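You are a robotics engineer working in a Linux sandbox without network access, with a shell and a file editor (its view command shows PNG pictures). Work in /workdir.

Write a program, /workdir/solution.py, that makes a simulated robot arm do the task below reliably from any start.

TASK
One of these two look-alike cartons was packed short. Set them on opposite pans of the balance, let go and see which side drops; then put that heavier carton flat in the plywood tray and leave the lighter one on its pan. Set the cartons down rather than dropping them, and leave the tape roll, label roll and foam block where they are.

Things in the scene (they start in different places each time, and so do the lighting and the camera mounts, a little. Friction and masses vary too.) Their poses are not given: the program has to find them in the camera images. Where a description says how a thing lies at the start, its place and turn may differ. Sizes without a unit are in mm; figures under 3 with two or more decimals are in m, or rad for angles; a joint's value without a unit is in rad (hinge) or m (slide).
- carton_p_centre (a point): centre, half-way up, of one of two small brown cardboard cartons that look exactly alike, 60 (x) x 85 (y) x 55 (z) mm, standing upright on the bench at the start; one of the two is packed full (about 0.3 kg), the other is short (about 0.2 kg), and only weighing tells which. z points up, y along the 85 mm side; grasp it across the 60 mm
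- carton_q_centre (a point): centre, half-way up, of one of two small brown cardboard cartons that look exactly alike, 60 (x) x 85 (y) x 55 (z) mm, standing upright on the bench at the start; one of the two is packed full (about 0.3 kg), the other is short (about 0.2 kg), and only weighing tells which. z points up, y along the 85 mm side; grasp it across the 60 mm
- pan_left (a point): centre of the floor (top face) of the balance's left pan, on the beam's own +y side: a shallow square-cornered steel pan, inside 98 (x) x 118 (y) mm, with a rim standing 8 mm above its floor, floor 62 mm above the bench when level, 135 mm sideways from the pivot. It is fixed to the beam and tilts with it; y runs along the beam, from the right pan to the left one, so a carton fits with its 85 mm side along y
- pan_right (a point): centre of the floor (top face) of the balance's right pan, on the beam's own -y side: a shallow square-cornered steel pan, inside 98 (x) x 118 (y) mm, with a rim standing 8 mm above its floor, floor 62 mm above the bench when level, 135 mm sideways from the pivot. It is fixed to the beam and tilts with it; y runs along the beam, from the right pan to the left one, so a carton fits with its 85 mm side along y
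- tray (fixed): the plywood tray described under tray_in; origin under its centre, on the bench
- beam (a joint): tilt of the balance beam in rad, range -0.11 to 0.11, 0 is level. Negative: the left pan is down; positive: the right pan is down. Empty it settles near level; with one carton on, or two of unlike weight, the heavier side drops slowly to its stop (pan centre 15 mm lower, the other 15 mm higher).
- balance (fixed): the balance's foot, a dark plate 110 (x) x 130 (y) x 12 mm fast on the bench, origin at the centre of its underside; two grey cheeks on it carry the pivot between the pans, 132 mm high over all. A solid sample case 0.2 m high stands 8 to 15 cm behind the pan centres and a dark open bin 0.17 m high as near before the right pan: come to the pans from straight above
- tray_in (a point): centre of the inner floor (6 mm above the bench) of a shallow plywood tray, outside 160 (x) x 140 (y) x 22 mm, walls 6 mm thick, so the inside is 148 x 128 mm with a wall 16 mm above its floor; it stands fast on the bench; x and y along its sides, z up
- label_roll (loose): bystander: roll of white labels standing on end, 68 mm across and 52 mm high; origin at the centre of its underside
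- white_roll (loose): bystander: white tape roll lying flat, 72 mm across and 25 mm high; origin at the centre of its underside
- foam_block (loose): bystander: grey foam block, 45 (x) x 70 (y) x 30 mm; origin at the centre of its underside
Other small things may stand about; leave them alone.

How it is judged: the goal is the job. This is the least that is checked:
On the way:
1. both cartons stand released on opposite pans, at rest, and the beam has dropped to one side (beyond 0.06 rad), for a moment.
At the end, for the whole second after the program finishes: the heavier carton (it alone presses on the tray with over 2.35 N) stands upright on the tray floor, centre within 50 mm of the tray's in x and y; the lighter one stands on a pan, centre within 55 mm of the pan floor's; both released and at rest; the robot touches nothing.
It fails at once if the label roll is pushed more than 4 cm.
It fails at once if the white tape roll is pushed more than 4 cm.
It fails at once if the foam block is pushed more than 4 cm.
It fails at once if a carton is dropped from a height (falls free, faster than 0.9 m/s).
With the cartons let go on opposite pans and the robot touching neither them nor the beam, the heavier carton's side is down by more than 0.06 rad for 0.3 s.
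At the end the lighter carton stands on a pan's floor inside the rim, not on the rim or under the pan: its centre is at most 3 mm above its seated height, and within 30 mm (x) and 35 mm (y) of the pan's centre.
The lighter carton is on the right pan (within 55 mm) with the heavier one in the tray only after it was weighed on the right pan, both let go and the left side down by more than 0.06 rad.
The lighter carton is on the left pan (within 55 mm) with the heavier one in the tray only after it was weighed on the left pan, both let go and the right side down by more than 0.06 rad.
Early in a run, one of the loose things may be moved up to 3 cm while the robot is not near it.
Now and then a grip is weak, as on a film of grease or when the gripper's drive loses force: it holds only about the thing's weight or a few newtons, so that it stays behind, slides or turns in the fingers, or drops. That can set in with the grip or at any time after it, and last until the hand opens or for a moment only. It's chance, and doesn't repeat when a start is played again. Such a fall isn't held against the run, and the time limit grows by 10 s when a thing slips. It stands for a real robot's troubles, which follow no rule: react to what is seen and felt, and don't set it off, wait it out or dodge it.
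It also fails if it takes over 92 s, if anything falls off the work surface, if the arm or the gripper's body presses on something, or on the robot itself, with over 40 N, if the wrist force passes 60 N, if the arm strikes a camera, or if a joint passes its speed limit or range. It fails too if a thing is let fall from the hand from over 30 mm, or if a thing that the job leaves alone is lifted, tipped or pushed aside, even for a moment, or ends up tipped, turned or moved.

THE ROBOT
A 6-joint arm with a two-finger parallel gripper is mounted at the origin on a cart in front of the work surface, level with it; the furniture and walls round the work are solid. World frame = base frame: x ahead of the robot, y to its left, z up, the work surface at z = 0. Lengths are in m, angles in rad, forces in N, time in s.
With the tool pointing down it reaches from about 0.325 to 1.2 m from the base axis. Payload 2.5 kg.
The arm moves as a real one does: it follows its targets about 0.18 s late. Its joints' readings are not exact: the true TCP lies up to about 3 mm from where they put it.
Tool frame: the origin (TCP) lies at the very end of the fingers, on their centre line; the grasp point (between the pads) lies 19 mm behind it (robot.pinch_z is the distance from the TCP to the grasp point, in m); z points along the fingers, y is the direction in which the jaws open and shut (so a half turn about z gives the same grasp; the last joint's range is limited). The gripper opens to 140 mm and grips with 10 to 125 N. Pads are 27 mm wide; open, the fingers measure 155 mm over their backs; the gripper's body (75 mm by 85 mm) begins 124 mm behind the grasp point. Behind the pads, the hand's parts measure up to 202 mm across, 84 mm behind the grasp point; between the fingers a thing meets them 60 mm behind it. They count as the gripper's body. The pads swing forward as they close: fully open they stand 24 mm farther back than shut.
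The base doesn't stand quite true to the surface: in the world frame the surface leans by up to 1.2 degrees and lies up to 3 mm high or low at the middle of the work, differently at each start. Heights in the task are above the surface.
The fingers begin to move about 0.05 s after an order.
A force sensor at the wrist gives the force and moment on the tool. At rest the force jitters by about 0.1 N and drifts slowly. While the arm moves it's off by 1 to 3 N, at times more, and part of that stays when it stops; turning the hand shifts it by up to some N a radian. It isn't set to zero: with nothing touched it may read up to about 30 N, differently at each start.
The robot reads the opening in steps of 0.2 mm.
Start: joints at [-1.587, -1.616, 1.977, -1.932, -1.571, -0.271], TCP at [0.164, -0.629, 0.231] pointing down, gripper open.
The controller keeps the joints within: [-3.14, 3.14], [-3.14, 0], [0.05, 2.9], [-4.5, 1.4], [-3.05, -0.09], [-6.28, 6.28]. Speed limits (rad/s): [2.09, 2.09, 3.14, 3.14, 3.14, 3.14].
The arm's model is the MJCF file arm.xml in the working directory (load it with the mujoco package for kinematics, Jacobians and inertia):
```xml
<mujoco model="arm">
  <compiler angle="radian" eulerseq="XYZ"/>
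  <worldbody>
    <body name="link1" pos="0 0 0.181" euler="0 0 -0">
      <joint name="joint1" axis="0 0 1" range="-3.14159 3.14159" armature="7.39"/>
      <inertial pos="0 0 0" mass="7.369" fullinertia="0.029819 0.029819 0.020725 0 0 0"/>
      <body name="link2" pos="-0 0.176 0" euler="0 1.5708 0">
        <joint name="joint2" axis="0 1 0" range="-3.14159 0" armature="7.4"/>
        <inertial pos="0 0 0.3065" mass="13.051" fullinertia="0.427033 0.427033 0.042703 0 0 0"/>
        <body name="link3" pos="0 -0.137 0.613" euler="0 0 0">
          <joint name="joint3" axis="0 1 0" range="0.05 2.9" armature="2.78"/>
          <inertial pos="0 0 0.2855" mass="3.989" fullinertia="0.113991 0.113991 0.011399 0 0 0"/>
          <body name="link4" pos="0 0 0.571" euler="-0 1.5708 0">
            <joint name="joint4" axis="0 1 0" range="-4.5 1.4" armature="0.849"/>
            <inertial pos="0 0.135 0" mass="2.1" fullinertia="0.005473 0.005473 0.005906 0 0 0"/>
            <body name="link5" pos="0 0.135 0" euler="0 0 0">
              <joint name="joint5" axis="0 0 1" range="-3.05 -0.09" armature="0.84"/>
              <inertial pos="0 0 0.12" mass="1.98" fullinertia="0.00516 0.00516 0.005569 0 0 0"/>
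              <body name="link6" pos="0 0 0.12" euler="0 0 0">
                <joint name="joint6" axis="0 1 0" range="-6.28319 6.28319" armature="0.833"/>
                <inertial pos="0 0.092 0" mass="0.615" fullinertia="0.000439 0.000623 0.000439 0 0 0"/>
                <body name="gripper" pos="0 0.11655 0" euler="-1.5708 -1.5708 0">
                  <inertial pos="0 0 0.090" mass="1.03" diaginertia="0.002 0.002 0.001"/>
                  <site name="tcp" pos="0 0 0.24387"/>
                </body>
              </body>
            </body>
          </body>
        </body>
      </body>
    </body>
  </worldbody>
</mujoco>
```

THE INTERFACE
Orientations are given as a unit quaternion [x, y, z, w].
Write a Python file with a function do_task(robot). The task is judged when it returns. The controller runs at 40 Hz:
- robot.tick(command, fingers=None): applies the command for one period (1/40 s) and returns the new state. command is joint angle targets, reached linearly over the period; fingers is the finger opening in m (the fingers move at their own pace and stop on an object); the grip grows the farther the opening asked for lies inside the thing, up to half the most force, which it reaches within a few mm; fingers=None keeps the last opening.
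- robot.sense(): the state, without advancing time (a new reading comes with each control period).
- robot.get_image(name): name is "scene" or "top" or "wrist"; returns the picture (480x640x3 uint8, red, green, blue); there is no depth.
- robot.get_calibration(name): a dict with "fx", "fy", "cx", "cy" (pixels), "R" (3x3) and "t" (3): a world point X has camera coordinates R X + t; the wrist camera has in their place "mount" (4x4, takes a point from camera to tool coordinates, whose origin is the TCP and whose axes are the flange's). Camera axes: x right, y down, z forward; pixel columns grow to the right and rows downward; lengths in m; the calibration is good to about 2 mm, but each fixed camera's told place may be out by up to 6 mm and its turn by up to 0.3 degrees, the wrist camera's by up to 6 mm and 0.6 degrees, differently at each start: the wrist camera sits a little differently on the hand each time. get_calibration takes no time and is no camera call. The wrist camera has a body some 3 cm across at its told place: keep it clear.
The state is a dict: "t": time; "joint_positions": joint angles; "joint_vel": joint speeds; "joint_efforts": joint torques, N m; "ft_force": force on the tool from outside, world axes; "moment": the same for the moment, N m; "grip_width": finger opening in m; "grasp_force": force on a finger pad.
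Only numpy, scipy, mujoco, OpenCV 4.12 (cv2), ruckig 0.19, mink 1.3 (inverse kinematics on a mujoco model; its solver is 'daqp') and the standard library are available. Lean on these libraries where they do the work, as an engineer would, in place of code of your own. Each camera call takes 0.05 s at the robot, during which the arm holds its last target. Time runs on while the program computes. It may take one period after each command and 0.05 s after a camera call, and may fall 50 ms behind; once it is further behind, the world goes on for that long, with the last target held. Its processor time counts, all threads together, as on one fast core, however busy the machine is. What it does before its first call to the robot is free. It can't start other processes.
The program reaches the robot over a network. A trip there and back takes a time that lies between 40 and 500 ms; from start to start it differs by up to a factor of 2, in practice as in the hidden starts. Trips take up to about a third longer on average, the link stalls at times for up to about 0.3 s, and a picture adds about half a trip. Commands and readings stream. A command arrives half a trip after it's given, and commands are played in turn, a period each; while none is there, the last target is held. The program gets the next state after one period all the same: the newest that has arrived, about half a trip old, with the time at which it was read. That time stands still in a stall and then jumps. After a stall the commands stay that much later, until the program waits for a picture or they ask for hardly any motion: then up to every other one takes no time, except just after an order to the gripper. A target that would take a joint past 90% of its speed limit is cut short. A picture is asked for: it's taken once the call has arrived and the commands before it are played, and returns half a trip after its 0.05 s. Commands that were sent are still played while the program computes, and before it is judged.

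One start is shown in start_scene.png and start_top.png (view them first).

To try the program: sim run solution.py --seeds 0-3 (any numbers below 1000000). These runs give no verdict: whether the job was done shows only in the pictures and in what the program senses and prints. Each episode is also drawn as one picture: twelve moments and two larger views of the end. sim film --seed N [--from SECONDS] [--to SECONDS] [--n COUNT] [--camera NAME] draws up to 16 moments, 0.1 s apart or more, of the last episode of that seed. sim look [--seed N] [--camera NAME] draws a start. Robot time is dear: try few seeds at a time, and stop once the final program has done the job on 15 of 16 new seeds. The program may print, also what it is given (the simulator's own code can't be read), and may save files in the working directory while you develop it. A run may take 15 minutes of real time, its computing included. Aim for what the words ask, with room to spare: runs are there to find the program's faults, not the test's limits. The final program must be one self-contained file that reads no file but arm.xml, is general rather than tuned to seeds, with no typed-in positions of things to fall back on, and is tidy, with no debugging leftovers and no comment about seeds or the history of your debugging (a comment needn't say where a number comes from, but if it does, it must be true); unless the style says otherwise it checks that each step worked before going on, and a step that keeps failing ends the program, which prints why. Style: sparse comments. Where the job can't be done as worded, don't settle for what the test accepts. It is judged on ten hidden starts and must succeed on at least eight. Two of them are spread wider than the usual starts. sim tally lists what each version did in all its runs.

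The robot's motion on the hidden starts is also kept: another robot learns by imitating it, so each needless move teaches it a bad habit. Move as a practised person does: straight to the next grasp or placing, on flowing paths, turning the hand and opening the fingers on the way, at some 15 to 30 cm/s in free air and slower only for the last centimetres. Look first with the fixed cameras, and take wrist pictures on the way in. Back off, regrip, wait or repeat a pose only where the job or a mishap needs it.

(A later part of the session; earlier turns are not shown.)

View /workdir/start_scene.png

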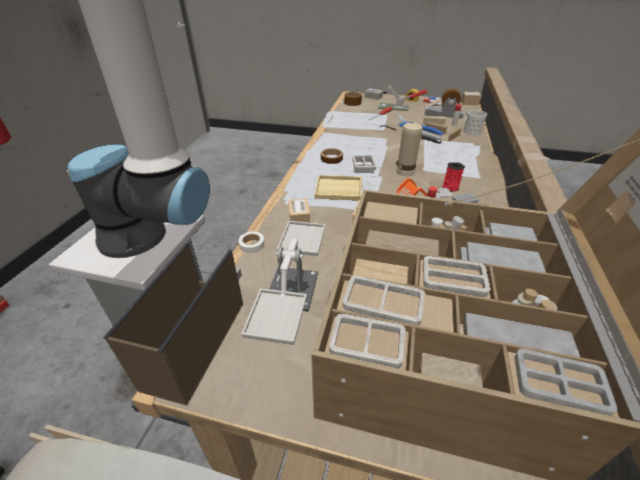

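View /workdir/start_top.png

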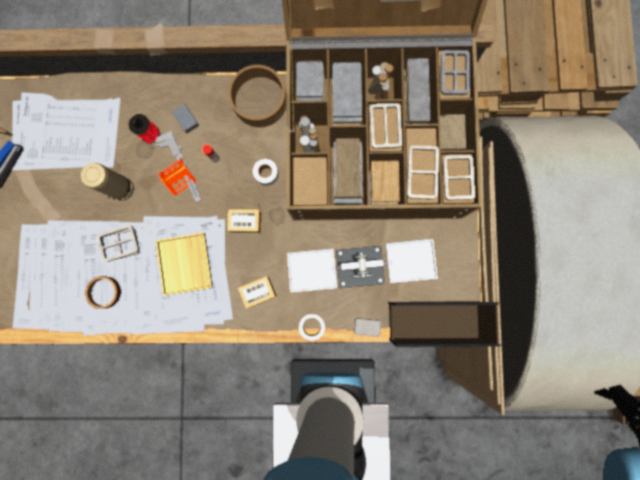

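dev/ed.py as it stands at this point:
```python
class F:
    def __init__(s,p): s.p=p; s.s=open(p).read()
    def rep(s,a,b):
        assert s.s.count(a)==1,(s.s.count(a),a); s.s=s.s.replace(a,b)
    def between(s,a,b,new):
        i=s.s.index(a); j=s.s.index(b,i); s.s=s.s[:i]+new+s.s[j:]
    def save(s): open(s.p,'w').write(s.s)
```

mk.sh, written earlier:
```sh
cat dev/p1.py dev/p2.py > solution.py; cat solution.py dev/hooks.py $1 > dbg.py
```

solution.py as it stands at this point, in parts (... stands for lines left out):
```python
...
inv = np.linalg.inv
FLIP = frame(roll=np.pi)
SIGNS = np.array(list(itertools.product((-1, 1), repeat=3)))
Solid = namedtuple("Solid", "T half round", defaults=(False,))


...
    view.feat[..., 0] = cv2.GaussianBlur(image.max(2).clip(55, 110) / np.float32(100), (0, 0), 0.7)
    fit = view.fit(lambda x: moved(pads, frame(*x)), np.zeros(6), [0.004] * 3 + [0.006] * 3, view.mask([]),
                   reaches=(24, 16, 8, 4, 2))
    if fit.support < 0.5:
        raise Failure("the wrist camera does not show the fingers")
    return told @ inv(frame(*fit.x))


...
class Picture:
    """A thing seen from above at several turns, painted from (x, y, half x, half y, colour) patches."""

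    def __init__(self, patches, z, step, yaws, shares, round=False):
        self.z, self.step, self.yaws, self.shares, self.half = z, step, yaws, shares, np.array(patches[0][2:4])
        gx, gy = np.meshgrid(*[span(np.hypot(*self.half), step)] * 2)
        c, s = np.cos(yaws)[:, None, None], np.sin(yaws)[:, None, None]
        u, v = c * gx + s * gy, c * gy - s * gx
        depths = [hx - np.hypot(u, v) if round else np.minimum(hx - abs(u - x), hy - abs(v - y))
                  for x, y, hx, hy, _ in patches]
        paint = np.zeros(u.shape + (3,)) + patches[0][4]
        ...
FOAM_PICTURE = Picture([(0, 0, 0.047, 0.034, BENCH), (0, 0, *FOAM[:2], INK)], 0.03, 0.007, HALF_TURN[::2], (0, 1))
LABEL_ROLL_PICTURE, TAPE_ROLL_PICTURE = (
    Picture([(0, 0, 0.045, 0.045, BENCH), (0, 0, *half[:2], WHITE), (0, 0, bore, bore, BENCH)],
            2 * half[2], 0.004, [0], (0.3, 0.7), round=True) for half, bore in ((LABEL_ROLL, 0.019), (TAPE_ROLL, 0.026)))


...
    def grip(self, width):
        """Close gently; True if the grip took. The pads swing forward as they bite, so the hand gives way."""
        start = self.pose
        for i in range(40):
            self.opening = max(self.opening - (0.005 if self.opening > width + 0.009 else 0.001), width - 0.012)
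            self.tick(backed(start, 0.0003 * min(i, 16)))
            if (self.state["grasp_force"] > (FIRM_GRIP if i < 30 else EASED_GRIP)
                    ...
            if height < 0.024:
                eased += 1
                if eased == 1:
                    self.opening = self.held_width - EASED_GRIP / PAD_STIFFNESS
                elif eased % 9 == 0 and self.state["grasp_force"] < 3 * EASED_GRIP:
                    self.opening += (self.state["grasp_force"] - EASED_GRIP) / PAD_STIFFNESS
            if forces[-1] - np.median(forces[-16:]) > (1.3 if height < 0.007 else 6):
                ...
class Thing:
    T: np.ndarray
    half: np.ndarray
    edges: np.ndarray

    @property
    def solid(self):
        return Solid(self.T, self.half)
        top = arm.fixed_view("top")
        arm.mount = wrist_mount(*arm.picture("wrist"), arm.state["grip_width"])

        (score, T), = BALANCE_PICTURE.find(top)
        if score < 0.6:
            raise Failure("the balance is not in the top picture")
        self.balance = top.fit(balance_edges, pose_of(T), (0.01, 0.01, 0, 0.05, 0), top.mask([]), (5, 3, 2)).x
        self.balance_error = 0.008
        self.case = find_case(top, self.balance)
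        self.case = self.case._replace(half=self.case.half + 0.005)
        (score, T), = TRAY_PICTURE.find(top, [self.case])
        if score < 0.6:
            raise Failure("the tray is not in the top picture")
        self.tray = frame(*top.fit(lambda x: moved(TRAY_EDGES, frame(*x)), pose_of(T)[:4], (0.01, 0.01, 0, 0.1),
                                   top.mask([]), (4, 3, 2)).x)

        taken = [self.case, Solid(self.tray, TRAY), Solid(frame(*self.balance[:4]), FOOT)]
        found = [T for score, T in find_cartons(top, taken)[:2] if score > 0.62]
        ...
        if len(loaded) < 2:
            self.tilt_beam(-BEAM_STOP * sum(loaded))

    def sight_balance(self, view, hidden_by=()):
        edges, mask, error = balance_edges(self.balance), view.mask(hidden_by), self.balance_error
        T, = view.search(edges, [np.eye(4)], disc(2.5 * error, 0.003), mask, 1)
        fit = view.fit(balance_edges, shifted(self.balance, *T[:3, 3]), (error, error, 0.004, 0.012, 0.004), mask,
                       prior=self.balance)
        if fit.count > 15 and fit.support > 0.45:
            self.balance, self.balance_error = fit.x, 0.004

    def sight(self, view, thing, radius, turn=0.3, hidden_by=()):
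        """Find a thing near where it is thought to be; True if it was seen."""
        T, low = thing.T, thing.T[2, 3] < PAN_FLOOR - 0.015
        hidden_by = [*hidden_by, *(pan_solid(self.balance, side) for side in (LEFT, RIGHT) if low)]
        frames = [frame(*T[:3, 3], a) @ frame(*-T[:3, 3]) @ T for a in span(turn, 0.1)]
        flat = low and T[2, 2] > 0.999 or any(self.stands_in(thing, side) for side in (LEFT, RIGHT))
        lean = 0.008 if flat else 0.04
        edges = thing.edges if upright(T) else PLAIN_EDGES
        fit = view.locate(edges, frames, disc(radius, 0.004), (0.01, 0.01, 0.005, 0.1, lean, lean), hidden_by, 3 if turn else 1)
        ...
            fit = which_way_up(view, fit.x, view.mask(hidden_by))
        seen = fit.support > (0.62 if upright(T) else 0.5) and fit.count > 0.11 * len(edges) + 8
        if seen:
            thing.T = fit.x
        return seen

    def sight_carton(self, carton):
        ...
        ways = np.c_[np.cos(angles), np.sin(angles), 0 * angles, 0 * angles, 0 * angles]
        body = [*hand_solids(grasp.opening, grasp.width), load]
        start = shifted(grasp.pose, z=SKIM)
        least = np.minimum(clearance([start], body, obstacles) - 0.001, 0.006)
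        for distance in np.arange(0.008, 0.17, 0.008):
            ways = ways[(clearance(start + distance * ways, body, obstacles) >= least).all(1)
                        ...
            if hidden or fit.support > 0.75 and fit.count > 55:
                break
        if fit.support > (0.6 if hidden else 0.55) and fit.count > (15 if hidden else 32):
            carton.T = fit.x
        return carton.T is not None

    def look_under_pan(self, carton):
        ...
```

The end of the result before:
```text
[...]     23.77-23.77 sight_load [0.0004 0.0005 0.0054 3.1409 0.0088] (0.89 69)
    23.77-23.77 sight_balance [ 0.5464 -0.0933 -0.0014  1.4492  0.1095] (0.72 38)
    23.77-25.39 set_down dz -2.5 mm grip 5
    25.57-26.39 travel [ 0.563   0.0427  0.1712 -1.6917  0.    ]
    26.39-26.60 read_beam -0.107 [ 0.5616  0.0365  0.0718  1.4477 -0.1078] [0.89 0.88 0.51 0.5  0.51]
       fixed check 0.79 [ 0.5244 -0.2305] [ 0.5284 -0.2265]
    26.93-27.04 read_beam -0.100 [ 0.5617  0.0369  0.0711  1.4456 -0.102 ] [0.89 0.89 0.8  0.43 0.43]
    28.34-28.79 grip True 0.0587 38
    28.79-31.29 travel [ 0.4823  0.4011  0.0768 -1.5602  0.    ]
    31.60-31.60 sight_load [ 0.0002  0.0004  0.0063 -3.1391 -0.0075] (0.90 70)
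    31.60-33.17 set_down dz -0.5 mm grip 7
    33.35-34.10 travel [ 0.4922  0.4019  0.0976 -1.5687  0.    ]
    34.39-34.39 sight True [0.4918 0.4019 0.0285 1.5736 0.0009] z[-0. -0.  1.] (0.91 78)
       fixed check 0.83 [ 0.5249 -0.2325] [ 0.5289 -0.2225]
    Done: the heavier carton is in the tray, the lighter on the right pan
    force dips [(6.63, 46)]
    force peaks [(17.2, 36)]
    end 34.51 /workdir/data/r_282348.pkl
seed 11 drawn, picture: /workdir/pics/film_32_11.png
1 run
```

```bash
cd /workdir/dev; python - <<'E'
from ed import F
f=F('p2.py')
f.rep('''                    self.opening = self.held_width - EASED_GRIP / PAD_STIFFNESS
''','''                    self.opening = max(self.held_width, self.state["grip_width"] + 0.0015) - EASED_GRIP / PAD_STIFFNESS
''')
f.save()
E
cd ..; sh dev/mk.sh; cat > dev/t8.py <<'E'
__name__='x'
exec(open('solution.py').read())
import time,collections
m=mujoco.MjModel.from_xml_path('arm.xml')
class R:
    def sense(s): return dict(joint_positions=np.array([-1.587,-1.616,1.977,-1.932,-1.571,-0.271]),grip_width=.14,ft_force=np.zeros(3))
rng=np.random.default_rng(1); C=collections.Counter(); tm=[]; H=[]
for n in range(900):
    j=Job.__new__(Job); a=j.arm=Arm(R(),m); j.bench_z=0
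    j.balance=np.array([rng.uniform(.49,.59),rng.uniform(-.2,.06),0,np.pi/2+rng.uniform(-.2,.45),.11])
    j.case=Solid(frame(.87,.112-.3,.1),np.array([.205,.305,.105])); j.tray=frame(rng.uniform(.47,.55),rng.uniform(.39,.46),0,rng.uniform(-.3,.3))
    c=Thing(frame(rng.uniform(.37,.66),rng.uniform(.08,.27),.0275,rng.uniform(0,3.14)),CARTON,CARTON_EDGES); j.cartons=[c]
    j.bystanders=[Thing(frame(rng.uniform(.36,.42),rng.uniform(.03,.12),.0125),TAPE_ROLL,0),Thing(frame(rng.uniform(.72,.79),rng.uniform(.17,.22),.026),LABEL_ROLL,0)]
    ob=j.obstacles(c); g=clearance(np.zeros((1,5)),[c.solid],ob)[0]
    if g[3:].min()<.012 or j.floor(RIGHT)[0,3]>.605: continue
    goal=np.r_[j.floor(RIGHT)[:2,3],.1,j.balance[3]-np.pi,0]; p0=a.pose
    for u in np.linspace(0,1,20): a.solve(a.target,p0+u*(goal-p0),2)
    a.pose=goal
    t=time.process_time(); G=j.plan_grasp(c); tm.append(time.process_time()-t)
    loc=(inv(j.floor(LEFT))@c.T)[:2,3]
    C[(G.use,round(G.pose[4],1)) if G else None]+=1
    if not G: print('none',loc.round(3),round(wrap(pose_of(c.T)[3]-j.balance[3]),2),j.balance.round(2),c.T[:2,3].round(2))
    elif G.use==PLACE:
        j.load=inv(frame(*G.pose))@c.T; a.pose=backed(G.pose,.004); c.T=None
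        for side in (LEFT,RIGHT):
            lead=[Leg(shifted(a.pose,*G.slide),NEAR,.004)] if G.slide.any() else ()
            P=route(a.pose,shifted(j.placing_pose(side),z=.05),[*hand_solids(.06),Solid(j.load,CARTON)],j.obstacles(c),lead); H.append(P[:,2].max())
            if H[-1]>.3: print('route',side,j.balance.round(2),G.pose.round(3),G.slide)
print(C,np.percentile(tm,[50,90,99,100]),np.percentile(H[::2],[10,50,90,99]),np.percentile(H[1::2],[10,50,90,99]))
E
OMP_NUM_THREADS=1 python dev/t8.py
```

```text
Counter({('place', np.float64(0.0)): 459, ('draw', np.float64(0.0)): 28, ('draw', np.float64(0.6)): 21, ('draw', np.float64(0.4)): 19, ('draw', np.float64(1.1)): 17, ('draw', np.float64(0.8)): 8}) [0.02557473 0.09381357 0.21696805 0.34878306] [0.14585121 0.14585121 0.17585121 0.25085121] [0.17621107 0.18714458 0.25121107 0.26214458]
```

```bash
cd /workdir/dev; python - <<'E'
from ed import F
f=F('p1.py')
f.rep('Solid = namedtuple("Solid", "T half round", defaults=(False,))','Solid = namedtuple("Solid", "T half")')
f.rep("shares, round=False)","shares, ring=False)"); f.rep("if round else","if ring else"); f.rep("round=True","ring=True")
f.rep('''    if fit.support < 0.5:
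        raise Failure("the wrist camera does not show the fingers")
    return told @ inv(frame(*fit.x))''','''    return told @ inv(frame(*fit.x)) if fit.support > 0.5 else told''')
f.save()
f=F('p2.py')
f.rep('''        (score, T), = TRAY_PICTURE.find(top, [self.case])
        if score < 0.6:
            raise Failure("the tray is not in the top picture")
        self.tray = frame(*top.fit(lambda x: moved(TRAY_EDGES, frame(*x)), pose_of(T)[:4], (0.01, 0.01, 0, 0.1),
                                   top.mask([]), (4, 3, 2)).x)
''','''        trays = [top.fit(lambda x: moved(TRAY_EDGES, frame(*x)), pose_of(T)[:4], (0.01, 0.01, 0, 0.1), mask, (4, 3, 2))
                 for score, T in TRAY_PICTURE.find(top, [self.case], 2) if score > 0.6]
        if not trays:
            raise Failure("the tray is not in the top picture")
        self.tray = frame(*best(trays).x)
''')
f.rep("(0.01, 0.01, 0, 0.05, 0), top.mask([]), (5, 3, 2)).x\n        self.balance_error = 0.008","(0.01, 0.01, 0, 0.05, 0), mask, (5, 3, 2)).x\n        self.balance_sighted = False")
f.rep("        (score, T), = BALANCE_PICTURE.find(top)","        mask = top.mask([])\n        (score, T), = BALANCE_PICTURE.find(top)")
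f.between("    def sight_balance","    def sight(self",'''    def sight_balance(self, view, hidden_by=()):
        """Refine the balance. The first correction is the top camera's error, so all else it placed moves too."""
        mask, error = view.mask(hidden_by), 0.004 if self.balance_sighted else 0.008
        T, = view.search(balance_edges(self.balance), [np.eye(4)], disc(2.5 * error, 0.003), mask, 1)
        fit = view.fit(balance_edges, shifted(self.balance, *T[:3, 3]), (error, error, 0.004, 0.012, 0.004), mask,
                       prior=self.balance)
        if fit.count < 15 or fit.support < 0.45:
            return
        if not self.balance_sighted:
            rough = [t.T for t in self.cartons + self.bystanders if t.T is not None and not t.sighted]
            for T in (self.case.T, self.tray, *rough):
                T[:2, 3] += (fit.x - self.balance)[:2]
        self.balance, self.balance_sighted = fit.x, True

''')
f.rep("    edges: np.ndarray\n","    edges: np.ndarray\n    sighted: bool = False\n")
f.rep("        if seen:\n            thing.T = fit.x","        if seen:\n            thing.T, thing.sighted = fit.x, True")
f.rep("            carton.T = fit.x\n        return carton.T is not None","            carton.T, carton.sighted = fit.x, True\n        return carton.T is not None")
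f.rep("< 0.135:","< 0.15:")
f.rep("for i in range(40):\n            self.opening = max","for i in range(48):\n            self.opening = max")
f.rep("- 0.001, 0.006)","- 0.001, 0.008)")
f.save()
E
cd ..; sh dev/mk.sh; python - <<'E'
import pickle,glob,numpy as np
print([round(float(pickle.load(open(f,'rb'))[0][1][4][0][1]),2) for f in glob.glob('data/r_*')])
E
awk 'length>120{print FILENAME":"FNR": "length}' solution.py; sed -n '/^# -* the arm/,$p' solution.py | head -330
```

```bash
cd /workdir; sed -n '/^# -* the arm/,$p' solution.py | tail -n +331
```

```text
[0.74, 0.71, 0.74, 0.75, 0.74, 0.76, 0.74, 0.78, 0.73, 0.72, 0.7, 0.75, 0.76, 0.73, 0.75, 0.72, 0.74, 0.75, 0.74, 0.76, 0.76]
solution.py:132: 121
solution.py:281: 123
solution.py:343: 122
solution.py:372: 123
solution.py:528: 121
solution.py:695: 131
solution.py:819: 128
solution.py:877: 124
solution.py:888: 124
solution.py:889: 122
solution.py:928: 130
solution.py:935: 124
solution.py:1005: 133
solution.py:1073: 123
solution.py:1116: 125
solution.py:1192: 130
solution.py:1219: 130
# ---------------------------------------------------------------- the arm

class Mishap(Exception):
    """A step went wrong in a way that a fresh look may put right."""


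class Arm:
    def __init__(self, robot, model):
        self.robot, self.state = robot, robot.sense()
        self.target, self.probe = mink.Configuration(model), mink.Configuration(model)
        self.task = mink.FrameTask("tcp", "site", position_cost=1.0, orientation_cost=1.0)
        self.target.update(self.state["joint_positions"])
        self.pose = pose_of(self.hand())
        self.free_force = self.state["ft_force"]
        self.opening, self.held_width, self.mount = self.state["grip_width"], None, None

    def hand(self):
        """The measured frame of the hand pose."""
        self.probe.update(self.state["joint_positions"])
        return self.probe.get_transform_frame_to_world("tcp", "site").as_matrix() @ FLIP

    def solve(self, configuration, pose, steps):
        self.task.set_target(mink.SE3.from_matrix(frame(*pose) @ FLIP))
        for _ in range(steps):
            configuration.integrate_inplace(mink.solve_ik(configuration, [self.task], 1.0, "daqp", 1e-8, limits=[]), 1.0)
        return configuration.q

    def can_reach(self, pose):
        """Whether a leaning hand stays inside the joint ranges and off the arm's own base."""
        if np.linalg.norm(backed(pose, 0.36)[:2]) < INNER_REACH:
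            return False
        self.probe.update(self.target.q)
        for share in np.linspace(0.2, 1, 5):
            q = self.solve(self.probe, self.pose + share * (pose - self.pose), 2)
        low, high = self.probe.model.jnt_range.T
        return bool(((q > low + 0.15) & (q < high - 0.15)).all())

    def heading(self, yaw):
        """The nearest equal of a yaw that leaves the last joint well inside its range."""
        yaw = self.pose[3] + wrap(yaw - self.pose[3])
        return yaw - 2 * np.pi * np.sign(yaw) * (abs(yaw) > 5.2)

    def tick(self, pose=None):
        if pose is not None:
            self.pose = pose
            self.solve(self.target, pose, 2)
        self.state = self.robot.tick(self.target.q, self.opening)

    def wait(self, seconds):
        for _ in range(round(seconds / PERIOD)):
            self.tick()

    def settle(self, tolerance=0.003):
        for _ in range(60):
            now = pose_of(self.hand())
            if max(np.linalg.norm(now[:3] - self.pose[:3]), 0.15 * np.abs(wrap(now - self.pose)[3:]).max()) < tolerance:
                return
            self.tick()

    def follow(self, path, opening=None):
        """Play a path, opening the fingers once under way; brake if the load is lost or the hand hits something."""
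        for i, pose in enumerate(path):
            if opening and i == len(path) // 2:
                self.opening = opening
            self.tick(pose)
            if np.linalg.norm(self.state["ft_force"] - self.free_force) > (25 if i > 6 else 40):
                self.tick(path[max(i - 12, 0)])
                self.settle()
                raise Mishap("the hand met something")
            if self.load_lost():
                for k in i + np.cumsum(np.linspace(0.9, 0.1, 7)):
                    self.tick(np.array([np.interp(k, np.arange(len(path)), column) for column in path.T]))
                raise Mishap("the carton slipped out of the fingers")

    def move(self, *legs):
        self.follow(trajectory(self.pose, legs))

    def load_lost(self):
        return self.held_width is not None and self.state["grip_width"] < self.held_width - 0.005

    def grip(self, width):
        """Close gently; True if the grip took. The pads swing forward as they bite, so the hand gives way."""
        start = self.pose
        for i in range(48):
            self.opening = max(self.opening - (0.005 if self.opening > width + 0.009 else 0.001), width - 0.012)
            self.tick(backed(start, 0.0003 * min(i, 16)))
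            if (self.state["grasp_force"] > (FIRM_GRIP if i < 30 else EASED_GRIP)
                    and abs(self.state["grip_width"] - width + 0.001) < 0.003):
                self.held_width, self.opening = width, width - 0.012
                return True
        return False

    def release(self, opening):
        self.opening, self.held_width = opening, None
        for _ in range(60):
            self.tick()
            if self.state["grip_width"] > opening - 0.004:
                return
        raise Failure("the fingers do not open")

    def set_down(self, pose):
        """Lower until the load is felt to rest; returns how far above `pose` that was, 0 if it was not felt.

        The grip eases at the end, so that the pads limit the push on a hard floor.
        """
        legs = [Leg(shifted(pose, z=z), speed, blend) for z, speed, blend in
                ((0.03, NEAR, 0.01), (0.007, EASE, 0.002), (-0.009, CREEP, 0)) if pose[2] + z < self.pose[2]]
        path, forces, eased = trajectory(self.pose, legs), [], 0
        for target in [*path, *[path[-1]] * 10]:
            self.tick(target)
            if self.load_lost():
                self.tick(shifted(target, z=0.01))
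                raise Mishap("the carton slipped out of the fingers")
            forces.append(self.state["ft_force"][2])
            height = self.hand()[2, 3] - pose[2]
            if height < 0.024:
                eased += 1
                if eased == 1:
                    self.opening = max(self.held_width, self.state["grip_width"] + 0.0015) - EASED_GRIP / PAD_STIFFNESS
                elif eased % 9 == 0 and self.state["grasp_force"] < 3 * EASED_GRIP:
                    self.opening += (self.state["grasp_force"] - EASED_GRIP) / PAD_STIFFNESS
            if forces[-1] - np.median(forces[-16:]) > (1.3 if height < 0.007 else 6):
                self.tick(shifted(pose, z=height + 0.001))
                if height > 0.024:
                    raise Mishap("the carton met something on the way down")
                return height
        return 0.0

    def picture(self, name):
        image, calibration = self.robot.get_image(name), self.robot.get_calibration(name)
        self.state = self.robot.sense()
        return image, calibration

    def fixed_view(self, name):
        image, calibration = self.picture(name)
        return View(image, calibration, np.vstack([np.c_[calibration["R"], calibration["t"]], (0, 0, 0, 1)]))

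    def wrist_view(self):
        self.settle()
        image, calibration = self.picture("wrist")
        self.free_force = self.state["ft_force"]
        view = View(image, calibration, inv(self.hand() @ FLIP @ self.mount))
        view.blocked = cv2.morphologyEx(cv2.inRange(image, (0, 0, 0), (42, 42, 42)) // 255, cv2.MORPH_OPEN,
                                        np.ones((9, 9), np.uint8))
        return view


# ---------------------------------------------------------------- the job

@dataclass(eq=False)
class Thing:
    T: np.ndarray
    half: np.ndarray
    edges: np.ndarray
    sighted: bool = False

    @property
    def solid(self):
        return Solid(self.T, self.half)


# use: what the grip is good for. PLACE: carrying upright; DRAW: only drawing into the open;
# ROLL: turning a fallen carton a quarter turn towards upright; SHIFT: taking it to where that can be done.
Grasp = namedtuple("Grasp", "cost pose width opening use slide", defaults=(None,))
PLACE, DRAW, ROLL, SHIFT = "place", "draw", "roll", "shift"
APPROACH, HOVER, SKIM = 0.075, 0.10, 0.003


def level(T):
    """A carton's frame turned so that z is its most upward axis and x its longer other one, and the half sizes."""
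    up = int(np.abs(T[2, :3]).argmax())
    along, across = [i for i in range(3) if i != up]
    x, z = T[:3, along], T[:3, up] * np.sign(T[2, up])
    out = T.copy()
    out[:3, :3] = np.c_[x, np.cross(z, x), z]
    return out, CARTON[[along, across, up]]


def upright(T):
    return T[2, 2] > 0.7


def which_way_up(view, T, mask):
    """Refit a carton-like box at T in each way it could be lying; the labels tell them apart."""
    base, half = level(T)
    fits = []
    for R in Rotation.create_group("O").as_matrix():
        size = np.abs(R) @ CARTON
        if np.abs(size - half)[:2].max() < 0.003:
            guess = base @ frame(z=size[2] - half[2])
            guess[:3, :3] = guess[:3, :3] @ R
            fit = view.fit(lambda x: moved(LABELLED_EDGES, guess @ frame(*x)), np.zeros(6), [0.003] * 3 + [0.03] * 3, mask, (4, 2))
            fits.append(fit._replace(x=guess @ frame(*fit.x)))
    return best(fits)


def flattened(view, fit, floor, mask):
    """The fit of an upright carton, laid flat on the floor unless the picture says that it leans."""
    flat = view.fit(lambda x: moved(LABELLED_EDGES, floor @ frame(*x)), pose_of(inv(floor) @ fit.x)[:4],
                    (0.005, 0.005, 0.003, 0.05), mask)
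    lies_flat = flat.count > 0.88 * fit.count and abs(flat.x[2] - CARTON[2]) < 0.008
    return fit._replace(x=floor @ frame(*flat.x)) if lies_flat else fit


class Job:
    def __init__(self, arm):
        self.arm = arm
        self.bench_z, self.lead_in, self.load = 0.0, (), None
        self.current, self.heavy, self.light_side = None, None, None
        top = arm.fixed_view("top")
        arm.mount = wrist_mount(*arm.picture("wrist"), arm.state["grip_width"])

        mask = top.mask([])
        (score, T), = BALANCE_PICTURE.find(top)
        if score < 0.6:
            raise Failure("the balance is not in the top picture")
        self.balance = top.fit(balance_edges, pose_of(T), (0.01, 0.01, 0, 0.05, 0), mask, (5, 3, 2)).x
        self.balance_sighted = False
        self.case = find_case(top, self.balance)
        self.case = self.case._replace(half=self.case.half + 0.005)
        trays = [top.fit(lambda x: moved(TRAY_EDGES, frame(*x)), pose_of(T)[:4], (0.01, 0.01, 0, 0.1), mask, (4, 3, 2))
                 for score, T in TRAY_PICTURE.find(top, [self.case], 2) if score > 0.6]
        if not trays:
            raise Failure("the tray is not in the top picture")
        self.tray = frame(*best(trays).x)

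        taken = [self.case, Solid(self.tray, TRAY), Solid(frame(*self.balance[:4]), FOOT)]
        found = [T for score, T in find_cartons(top, taken)[:2] if score > 0.62]
        self.cartons = [Thing(T, CARTON, CARTON_EDGES) for T in (found + [None, None])[:2]]
        taken += [Solid(T, CARTON) for T in found]
        self.bystanders = []
        for picture, half, edges in ((LABEL_ROLL_PICTURE, LABEL_ROLL, ring_edges(LABEL_ROLL)),
                                     (TAPE_ROLL_PICTURE, TAPE_ROLL, ring_edges(TAPE_ROLL)),
                                     (FOAM_PICTURE, FOAM, box_edges(FOAM, GREY))):
            (score, T), = picture.find(top, taken)
            if score > 0.55:
                self.bystanders.append(Thing(T @ frame(z=half[2]), half, edges))
                taken.append(self.bystanders[-1].solid)

    # What is where

    def obstacles(self, carton):
        """Everything but this carton, the bench first."""
        foot, pans = frame(*self.balance[:4]), [pan_solid(self.balance, side) for side in (LEFT, RIGHT)]
        bin_centre = pans[1].T[:3, 3] * (1, 1, 0) + (-0.14, -0.05, BIN_TOP / 2)
        solids = [Solid(frame(z=self.bench_z - 0.5), np.array([2, 2, 0.5])), *pans, self.case,
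                  Solid(foot @ frame(z=FOOT[2]), FOOT),
                  Solid(foot @ frame(z=BALANCE_TOP / 2), np.array([0.022, 0.035, BALANCE_TOP / 2])),
                  Solid(pan_floor(self.balance, 0) @ frame(z=0.031), np.array([0.08, 0.009, 0.031])),
                  Solid(frame(*bin_centre), np.array([0.055, 0.15, BIN_TOP / 2])),
                  Solid(self.tray @ frame(z=TRAY[2]), TRAY)]
        for thing in self.cartons + self.bystanders:
            if thing is not carton and thing.T is not None:
                solids.append(thing.solid)
                if thing.half[0] == thing.half[1] and carton.T is not None:
                    dx, dy = (carton.T - thing.T)[:2, 3]
                    solids[-1] = Solid(frame(*thing.T[:3, 3], np.arctan2(dy, dx)), thing.half)
        return solids

    def floor(self, place):
        return self.tray @ frame(z=TRAY_FLOOR) if place == "tray" else pan_floor(self.balance, place)

    def stands_in(self, carton, place):
        """Whether the carton stands upright and flat inside the tray or a pan."""
        if carton.T is None:
            return False
        T = inv(self.floor(place)) @ carton.T
        inside = TRAY[:2] - TRAY_WALL if place == "tray" else PAN[:2] - 0.004
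        return (T[2, 2] > 0.993 and abs(T[2, 3] - CARTON[2]) < 0.014
                and (np.abs(apply(T, SIGNS * CARTON)[:, :2]) < inside + 0.004).all()
                and (np.abs(T[:2, 3]) < 0.04).all())

    def pan_under(self, carton):
        for side in (LEFT, RIGHT):
            if carton.T is not None:
                x, y, z = (inv(self.floor(side)) @ carton.T)[:3, 3]
                if abs(x) < PAN[0] and abs(y) < PAN[1] and z > -0.01:
                    return side
        return None

    def tilt_beam(self, tilt):
        """Note a new tilt of the beam; cartons on the pans go with them."""
        riders = [(c, inv(self.floor(0)) @ c.T) for c in self.cartons if self.pan_under(c)]
        self.balance[4] = tilt
        for carton, T in riders:
            carton.T = self.floor(0) @ T

    def expect_beam(self):
        """With one pan loaded or none, the beam's tilt is known."""
        loaded = {self.pan_under(c) for c in self.cartons} - {None}
        if len(loaded) < 2:
            self.tilt_beam(-BEAM_STOP * sum(loaded))

    def sight_balance(self, view, hidden_by=()):
        """Refine the balance. The first correction is the top camera's error, so all else it placed moves too."""
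        mask, error = view.mask(hidden_by), 0.004 if self.balance_sighted else 0.008
        T, = view.search(balance_edges(self.balance), [np.eye(4)], disc(2.5 * error, 0.003), mask, 1)
        fit = view.fit(balance_edges, shifted(self.balance, *T[:3, 3]), (error, error, 0.004, 0.012, 0.004), mask,
                       prior=self.balance)
        if fit.count < 15 or fit.support < 0.45:
            return
        if not self.balance_sighted:
            rough = [t.T for t in self.cartons + self.bystanders if t.T is not None and not t.sighted]
            for T in (self.case.T, self.tray, *rough):
                T[:2, 3] += (fit.x - self.balance)[:2]
        self.balance, self.balance_sighted = fit.x, True

    def sight(self, view, thing, radius, turn=0.3, hidden_by=()):
        """Find a thing near where it is thought to be; True if it was seen."""
        T, low = thing.T, thing.T[2, 3] < PAN_FLOOR - 0.015
        hidden_by = [*hidden_by, *(pan_solid(self.balance, side) for side in (LEFT, RIGHT) if low)]
        frames = [frame(*T[:3, 3], a) @ frame(*-T[:3, 3]) @ T for a in span(turn, 0.1)]
        flat = low and T[2, 2] > 0.999 or any(self.stands_in(thing, side) for side in (LEFT, RIGHT))
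        lean = 0.008 if flat else 0.04
        edges = thing.edges if upright(T) else PLAIN_EDGES
        fit = view.locate(edges, frames, disc(radius, 0.004), (0.01, 0.01, 0.005, 0.1, lean, lean), hidden_by, 3 if turn else 1)
        if not upright(T):
            fit = which_way_up(view, fit.x, view.mask(hidden_by))
        seen = fit.support > (0.62 if upright(T) else 0.5) and fit.count > 0.11 * len(edges) + 8
        if seen:
            thing.T, thing.sighted = fit.x, True
        return seen

    def sight_carton(self, carton):
        """A wrist picture of a carton to be picked, and of whatever stands close to it."""
        view = self.arm.wrist_view()
        others = [t for t in self.cartons + self.bystanders if t is not carton and t.T is not None]
        if np.linalg.norm((self.floor(LEFT) - carton.T)[:2, 3]) < 0.17 and not self.pan_under(carton):
            self.sight_balance(view)
        if not self.sight(view, carton, 0.048):
```

```text
            raise Mishap("the carton is not where it was")
        if carton.T[2, 2] > 0.999 and abs(carton.T[2, 3] - CARTON[2]) < 0.009:
            self.bench_z = carton.T[2, 3] - CARTON[2]
        for thing in others:
            if np.linalg.norm((thing.T - carton.T)[:2, 3]) < 0.15:
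                self.sight(view, thing, 0.04, 0.1 * (thing.half[0] != thing.half[1]), hidden_by=[carton.solid])

    def sight_load(self, view):
        """How the held carton sits in the fingers: it may have slid or turned."""
        hand, pad = self.arm.hand(), frame(z=0.02)
        frames = [hand @ pad @ frame(pitch=a) @ inv(pad) @ self.load for a in span(0.9, 0.1)]
        sigma = (0.01, 0.003, 0.01, 0.02, 0.1, 0.02)
        fit = view.fit(lambda x: moved(CARTON_EDGES, hand @ self.load @ frame(*x)), np.zeros(6), sigma, view.mask([]))
        fit = fit._replace(x=hand @ self.load @ frame(*fit.x))
        if fit.support < 0.7:
            fit = view.locate(CARTON_EDGES, frames, disc(0.036, 0.003)[:, [0, 2, 1]] @ hand[:3, :3].T, sigma, keep=5)
        if fit.support > 0.55 and fit.count > 20:
            self.load = inv(hand) @ fit.x

    # Planning

    def grasp_options(self, T):
        """Ways to grip a carton at T, cheapest first. Only an upright hand across the short side can place it."""
        base, half = level(T)
        options = []
        for quarter in range(4):
            along, across = half[[quarter % 2, 1 - quarter % 2]]
            axes = pose_of(base @ frame(yaw=quarter * np.pi / 2))
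            axes[3] = self.arm.heading(axes[3])
            turning = 0.1 * abs(axes[3] - self.arm.pose[3])
            ways = [(x, depth, 0, 40 * abs(x) + 30 * (0.033 - depth))
                    for x in (0, -0.012, 0.012, -0.022, 0.022, -0.03, 0.03) if abs(x) < along - 0.01
                    for depth in (0.033, 0.022)]
            ways += [(bite - along, 0.033, lean, 3 + 4 * lean + 40 * (0.04 - bite))
                     for bite in (0.04, 0.028, 0.018) for lean in (0.35, 0.6, 0.85, 1.1)]
            top = T[:3, 2] @ frame(*axes)[:3, 0]
            if abs(top) > 0.7 or T[2, 2] < -0.7 and quarter % 2 == 0:
                ways += [(0.006 * np.sign(lean), half[2] + 0.006, lean, -9 + abs(lean - 0.78))
                         for lean in (0.55, 0.78, 1.0, -0.55, -0.78) if lean * top < 0.3]
            for (x, depth, lean, cost), (gap, tight) in itertools.product(ways, ((0.012, 0), (0.006, 0.8))):
                tip = apply(frame(*axes), np.array([x, 0, half[2] - depth]))
                pose = backed(np.r_[tip, axes[3], axes[4] + lean], -pad_setback(2 * across))
                use = ROLL if cost < 0 else DRAW if lean or quarter % 2 else PLACE if upright(T) else SHIFT
                options.append(Grasp(cost + tight + turning + 4 * (use == DRAW), pose, 2 * across, 2 * (across + gap), use))
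        return sorted(options, key=lambda g: g.cost)

    def plan_slide(self, carton, grasp, obstacles):
        """The shortest level shift after which the carton can be lifted, or be gripped anew from above."""
        base, half = level(carton.T)
        load = Solid(inv(frame(*grasp.pose)) @ base, half)
        column = [Solid(base @ frame(z=0.1), half + (0, 0, 0.09))]
        if grasp.use == DRAW:
            column.append(Solid(base @ frame(z=0.1), np.array([0.02, half[1] + 0.022, 0.1])))
            column.append(Solid(base @ frame(z=0.15), np.array([0.02, half[1] + 0.046, 0.1])))
        obstacles = [o for o in obstacles[1:] if o.T[2, 3] + o.half[2] > base[2, 3] - half[2] + 0.018 or base[2, 3] < 0.036]
        if grasp.use != DRAW and (self.pan_under(carton) or clearance(np.zeros((1, 5)), column, obstacles).min() > 0.001):
            return np.zeros(3)
        angles = np.arange(24) * np.pi / 12
        ways = np.c_[np.cos(angles), np.sin(angles), 0 * angles, 0 * angles, 0 * angles]
        body = [*hand_solids(grasp.opening, grasp.width), load]
        start = shifted(grasp.pose, z=SKIM)
        least = np.minimum(clearance([start], body, obstacles) - 0.001, 0.008)
        for distance in np.arange(0.008, 0.17, 0.008):
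            ways = ways[(clearance(start + distance * ways, body, obstacles) >= least).all(1)
                        & (base[0, 3] + distance * ways[:, 0] > min(base[0, 3] - 0.01, INNER_REACH + 0.06))]
            if not len(ways):
                break
            room = clearance(distance * ways, column, obstacles).min(1)
            if room.max() > 0.008:
                return distance * ways[room.argmax(), :3]
        return None

    def plan_grasp(self, carton):
        obstacles, options = self.obstacles(carton), self.grasp_options(carton.T)
        for margins in ((0.007, 0.003), (0.002, 0.0)):
            for grasp in options:
                body, margin = hand_solids(grasp.opening, grasp.width), margins[grasp.use == PLACE]
                if clearance([grasp.pose], body, obstacles).min() < margin:
                    continue
                way_in = [backed(grasp.pose, d) for d in np.arange(0.015, HOVER + 0.01, 0.015)]
                if clearance(way_in, body, obstacles).min() < margin:
                    continue
                if abs(grasp.pose[4]) > 0.3 and not self.arm.can_reach(way_in[-1]):
                    continue
                slide = self.plan_slide(carton, grasp, obstacles)
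                if slide is not None:
                    return grasp._replace(slide=slide, cost=grasp.cost + 20 * np.linalg.norm(slide))
        return None

    def plan_lay_down(self, carton, grasp, lean):
        """Where to put a fallen carton on the open bench: rolled a quarter turn, or with room to roll it."""
        pitch = lean - np.sign(lean) * np.pi / 2 if grasp.use == ROLL else 0.0
        middle = (self.floor(LEFT) + self.tray)[:3, 3] / 2
        spots = sorted((middle + disc(0.16, 0.02))[:, :2], key=lambda xy: np.linalg.norm(xy - self.arm.pose[:2]))
        yaws = sorted(map(self.arm.heading, self.arm.pose[3] + np.arange(8) * np.pi / 4), key=lambda a: abs(a - self.arm.pose[3]))
        body = [*hand_solids(grasp.opening, grasp.width), Solid(self.load, CARTON + 0.012)]
        obstacles = self.obstacles(carton)[1:]
        for xy, yaw in itertools.product(spots, yaws):
            T = frame(yaw=yaw, pitch=pitch) @ self.load
            pose = np.r_[xy - T[:2, 3], self.bench_z + level(T)[1][2] - T[2, 3], yaw, pitch]
            # A top that faces left, away from the balance, can be reached for the next roll.
            if (INNER_REACH + 0.09 < xy[0] < self.case.T[0, 3] - self.case.half[0] and (abs(T[2, 2]) > 0.7 or T[1, 2] > 0.6)
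                    and clearance([pose, backed(pose, 0.06), shifted(pose, z=0.05)], body, obstacles).min() > 0.012
                    and self.arm.can_reach(pose)):
                return pose
        raise Failure("there is no room to stand the carton up")

    # Moves

    def travel(self, goal, carton, opening=None):
        """Go to a pose, carrying this carton or with an empty hand."""
        body = hand_solids(max(opening or 0, self.arm.held_width or self.arm.opening))
        obstacles = self.obstacles(carton)
        if self.arm.held_width:
            body.append(Solid(self.load, CARTON))
        elif carton.T is not None:
            obstacles.append(carton.solid)
        path, self.lead_in = route(self.arm.pose, goal, body, obstacles, self.lead_in), ()
        self.arm.follow(path, opening)

    def approach(self, carton):
        """Hover over a carton, look, and return the grasp planned from that look."""
        grasp = self.plan_grasp(carton) or self.grasp_options(carton.T)[0]
        for _ in range(3):
            self.travel(backed(grasp.pose, HOVER), carton, grasp.opening)
            self.sight_carton(carton)
            grasp = self.plan_grasp(carton)
            if grasp is None:
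                raise Mishap("there is no room for the fingers at the carton")
            if np.abs(grasp.pose - self.arm.pose)[3:].max() < 0.7:
                break
        return grasp

    def take(self, carton, grasp):
        arm = self.arm
        arm.opening = grasp.opening
        ready = backed(grasp.pose, min(APPROACH, np.linalg.norm((arm.pose - grasp.pose)[:3])))
        arm.move(Leg(ready, FAST, 0.008), Leg(grasp.pose, NEAR))
        arm.settle(0.005)
        if not arm.grip(grasp.width):
            arm.release(grasp.opening)
            arm.move(Leg(grasp.pose, EASE))
            if not arm.grip(grasp.width):
                raise Mishap("the grip did not take")
        self.load = inv(frame(*backed(grasp.pose, 0.002))) @ carton.T
        if self.pan_under(carton):
            # The pan follows the carton up, so a slow start lets the other pan down gently.
            self.lead_in = [Leg(shifted(grasp.pose, z=0.048), 0.09, 0.012)]
        elif grasp.use != DRAW and grasp.slide.any():
            self.lead_in = [Leg(shifted(arm.pose, *grasp.slide), NEAR, 0.004)]
        carton.T = None
        self.expect_beam()

    def let_go(self, carton, opening):
        carton.T = frame(*self.arm.pose) @ self.load
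        self.arm.release(opening)
        if abs(self.arm.pose[4]) > 0.2:
            self.lead_in = [Leg(backed(self.arm.pose, 0.06), FAST, 0.02)]

    def pick(self, carton, grasp=None):
        """Grip a carton upright across its short side, first freeing it or standing it up if need be."""
        for _ in range(6):
            grasp = grasp or self.approach(carton)
            base = level(carton.T)[0]
            self.take(carton, grasp)
            if grasp.use == PLACE:
                return
            if grasp.use == DRAW:
                self.arm.move(Leg(shifted(self.arm.pose, *grasp.slide), NEAR))
                self.arm.settle()
            else:
                pose = self.plan_lay_down(carton, grasp, grasp.pose[4] - pose_of(base)[4] * np.cos(grasp.pose[3] - pose_of(base)[3]))
                self.travel(shifted(pose, z=0.035), carton)
                self.arm.set_down(pose)
            self.let_go(carton, grasp.opening)
            grasp = None
        raise Failure("the carton cannot be freed and stood up")

    def placing_pose(self, place):
        """The hand pose that sets the held carton flat in the middle of a floor, with the least turn."""
        floor = self.floor(place)
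        if place != "tray":
            room = self.case.T[0, 3] - self.case.half[0] - floor[0, 3]
            floor = frame(x=-np.clip(0.078 - room, 0, 0.01)) @ floor
        turns = np.arange(0, 2 * np.pi, np.pi / 2 if place == "tray" else np.pi)
        poses = [pose_of(floor @ frame(z=CARTON[2], yaw=a) @ inv(self.load)) for a in turns]
        for pose in poses:
            pose[3] = self.arm.heading(pose[3])
        return min(poses, key=lambda p: abs(p[3] - self.arm.pose[3]))

    def put(self, carton, place):
        """Set the held carton down. A pan that is not yet down is taken down with it, to its stop."""
        arm = self.arm
        self.travel(shifted(self.placing_pose(place), z=0.05), carton)
        view = arm.wrist_view()
        self.sight_load(view)
        held = [Solid(arm.hand() @ self.load, CARTON)]
        if place == "tray":
            fit = best(view.locate(TRAY_EDGES, [self.tray @ frame(z=z)], disc(0.02, 0.003),
                                   (0.008, 0.008, 0.008, 0.02, 0, 0), held, keep=1) for z in (-0.008, 0, 0.008))
            if fit.support > 0.5:
                self.tray = fit.x
        else:
            self.sight_balance(view, held)
            if not any(self.pan_under(c) for c in self.cartons):
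                self.tilt_beam(-place * BEAM_STOP)
        surprise = arm.set_down(self.placing_pose(place))
        if abs(surprise) < 0.014 and place == "tray":
            self.tray[2, 3] += surprise
        elif abs(surprise) < 0.014:
            self.balance[2] += surprise
        self.let_go(carton, 2 * CARTON[1] + 0.02)

    def read_beam(self, carton, side):
        """The beam's tilt, from the height and slope of this carton on its pan."""
        view, seat = self.arm.wrist_view(), inv(self.floor(side)) @ carton.T
        seat = frame(*seat[:2, 3], CARTON[2], pose_of(seat)[3])
        mask, fits = view.mask([]), []

        def seated(x):
            return pan_floor(np.r_[self.balance[:4], x[0]], side) @ seat @ frame(*x[1:])

        for tilt in span(BEAM_STOP, BEAM_STOP / 2):
            T = seated([tilt, 0, 0, 0, 0])
            found, = view.search(CARTON_EDGES, [T], disc(0.021, 0.003) @ T[:3, :3].T, mask, 1)
            fits.append(view.fit(lambda x: moved(CARTON_EDGES, seated(x)), [tilt, *(inv(T) @ found)[:2, 3], 0, 0, 0],
                                 (0.04, 0.01, 0.01, 0.003, 0.05, 0.015), mask, (4, 2)))
        fit = best(fits)
        if fit.support < 0.62:
            raise Mishap("the carton is not seated on its pan")
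        T = seated(fit.x)
        self.tilt_beam(fit.x[0])
        carton.T = T
        return fit.x[0]

    def check_on_pan(self, carton):
        """Confirm with a fixed camera that a carton the hand has left is still on its pan."""
        x, y, z = carton.T[:3, 3]
        for name in ("scene", "top"):
            (score, _), = CARTON_PICTURE.find(self.arm.fixed_view(name), area=(x - 0.025, x + 0.025, y - 0.025, y + 0.025),
                                              raised=z - CARTON[2])
            if score > 0.55:
                return
        self.current = carton
        self.travel(self.pose_over(carton.T, carton.T[2, 3] + 0.09), carton)
        self.read_beam(carton, self.pan_under(carton))

    def weigh(self):
        """Stand clear above the carton set down last, and watch until the beam rests on a stop."""
        near, far = sorted(self.cartons, key=lambda c: np.linalg.norm(c.T[:2, 3] - self.arm.pose[:2]))
        self.current, side = near, self.pan_under(near)
        self.travel(self.pose_over(near.T, self.balance[2] + 0.175), near)
        before = self.read_beam(near, side)
        self.check_on_pan(far)
        for _ in range(12):
            self.arm.wait(0.15)
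            self.current = near = min(self.cartons, key=lambda c: np.linalg.norm(c.T[:2, 3] - self.arm.pose[:2]))
            tilt = self.read_beam(near, self.pan_under(near))
            if abs(tilt) > 0.065 and abs(tilt - before) < 0.015:
                down = RIGHT if tilt > 0 else LEFT
                self.heavy, = (c for c in self.cartons if self.pan_under(c) == down)
                self.light_side = -down
                return near
            before = tilt
        raise Mishap("the beam does not drop to either side")

    def pose_over(self, T, z):
        return np.r_[T[:2, 3], z, self.arm.pose[3], 0]

    # Finding a carton that is hidden or has fallen

    def find(self, carton, centre, radius, hidden=False):
        """Search a wrist picture for the carton on the bench, in the tray and on the pans."""
        view = self.arm.wrist_view()
        others = [c.solid for c in self.cartons if c.T is not None]
        if hidden:
            self.sight_balance(view)
        else:
            fit = best(view.fit(balance_edges, np.r_[self.balance[:4], tilt], (0.004, 0.004, 0.002, 0.01, 0.01),
                                view.mask(others)) for tilt in span(BEAM_STOP, BEAM_STOP / 2))
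            if fit.count > 20:
                self.tilt_beam(fit.x[4])
        floors = [(frame(*centre, self.bench_z), radius, others + [pan_solid(self.balance, side) for side in (LEFT, RIGHT)])]
        floors += [(T, 0.075, others) for T in map(self.floor, (LEFT, RIGHT, "tray"))
                   if not hidden and np.linalg.norm(T[:2, 3] - centre) < radius + 0.05]
        lean, fits = 0.0 if hidden else 0.15, []
        for edges, lying in ((CARTON_EDGES, frame(z=CARTON[2])), (PLAIN_EDGES, frame(z=CARTON[1], roll=np.pi / 2)),
                             (PLAIN_EDGES, frame(z=CARTON[0], pitch=np.pi / 2))):
            for floor, reach, hidden_by in floors:
                frames = [floor @ frame(yaw=a) @ lying for a in np.arange(0, np.pi, 0.1)]
                sigma = (0.01, 0.01, 0.003 + 0.05 * lean, 0.1, lean, lean)
                fit = view.locate(edges, frames, disc(reach, 0.005) @ floor[:3, :3].T, sigma, hidden_by, keep=6)
                mask = view.mask(hidden_by)
                if not hidden:
                    fit = which_way_up(view, fit.x, mask)
                fits.append(flattened(view, fit, floor, mask) if upright(fit.x) and not hidden else fit)
            fit = best(fits)
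            if hidden or fit.support > 0.75 and fit.count > 55:
                break
        if fit.support > (0.6 if hidden else 0.55) and fit.count > (15 if hidden else 32):
            carton.T, carton.sighted = fit.x, True
        return carton.T is not None

    def look_under_pan(self, carton):
        centre = self.floor(LEFT)[:2, 3]
        heading = self.arm.heading(self.balance[3] + np.pi)
        self.travel(backed(np.r_[centre, CARTON[2], heading, 0.7], 0.15), carton, 0.1)
        return self.find(carton, centre, 0.17, hidden=True)

    def look_from_above(self, carton, centre):
        for turn in (0, -np.pi * np.sign(self.arm.pose[3])):
            self.travel(np.r_[centre, 0.26, self.arm.pose[3] + turn, 0], carton, 0.1)
            if self.find(carton, centre, 0.22):
                return True
        return False

    def recover(self, carton):
        """After a mishap: unless the carton is still held, open the hand, rise and look for it."""
        arm, self.lead_in = self.arm, ()
        if arm.held_width and not arm.load_lost():
            return
        arm.release(float(np.clip(arm.state["grip_width"] + 0.02 * (arm.state["grasp_force"] > 1), 0.08, 0.14)))
        if abs(arm.pose[4]) > 0.2:
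            self.lead_in = [Leg(backed(arm.pose, 0.06), FAST, 0.02)]
        carton.T, centre = None, arm.pose[:2]
        self.travel(self.pose_over(frame(*arm.pose), max(arm.pose[2], 0.175)), carton)
        if not (self.find(carton, centre, 0.12) or self.look_from_above(carton, centre) or self.look_under_pan(carton)):
            raise Failure("the carton is nowhere to be seen")

    # The order of work

    def transfer(self, carton, place, seen=False):
        self.current = carton
        if not self.arm.held_width:
            beside_pan = (self.floor(LEFT) @ frame(x=0.12))[:2, 3]
            if carton.T is None and not (self.look_under_pan(carton) or self.look_from_above(carton, beside_pan)):
                raise Failure("only one carton is to be seen")
            self.pick(carton, self.plan_grasp(carton) if seen else None)
        self.put(carton, place)

    def effort(self, carton):
        """Which carton to take first: one in the hand or astray on a pan, else the one easier to grip."""
        if carton is self.current or self.pan_under(carton):
            return -1
        grasp = carton.T is not None and self.plan_grasp(carton)
        return grasp.cost if grasp else np.inf

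    def work(self):
        """Do what is still to be done; after a mishap this is entered again."""
        seen = None
        if self.heavy is None:
            waiting = [c for c in self.cartons if not (self.stands_in(c, LEFT) or self.stands_in(c, RIGHT))]
            for carton in sorted(waiting, key=self.effort):
                loaded = [self.pan_under(c) for c in self.cartons if c is not carton]
                self.transfer(carton, LEFT if RIGHT in loaded else RIGHT)
            seen = self.weigh()
        light, = (c for c in self.cartons if c is not self.heavy)
        for _ in range(3):
            for carton, place in sorted(((self.heavy, "tray"), (light, self.light_side)), key=lambda p: p[0] is not self.current):
                if not self.stands_in(carton, place):
                    self.transfer(carton, place, seen is carton)
                    self.travel(self.pose_over(carton.T, carton.T[2, 3] + 0.07), carton)
                    if not self.sight(self.arm.wrist_view(), carton, 0.02):
                        raise Mishap("the carton did not stay where it was put")
            seen = None
            self.check_on_pan(light)
            if self.stands_in(self.heavy, "tray") and self.stands_in(light, self.light_side):
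                return
        raise Failure("the cartons do not stand properly")

    def run(self):
        for _ in range(6):
            try:
                return self.work()
            except Mishap as reason:
                print("Mishap:", reason)
                self.recover(self.current)
        raise Failure("too many mishaps")


def do_task(robot):
    model = mujoco.MjModel.from_xml_path("arm.xml")
    try:
        job = Job(Arm(robot, model))
        job.run()
        print("Done: the heavier carton is in the tray, the lighter on the", "left" if job.light_side == LEFT else "right", "pan")
    except (Failure, Mishap) as reason:
        print("Stopped:", reason)
```

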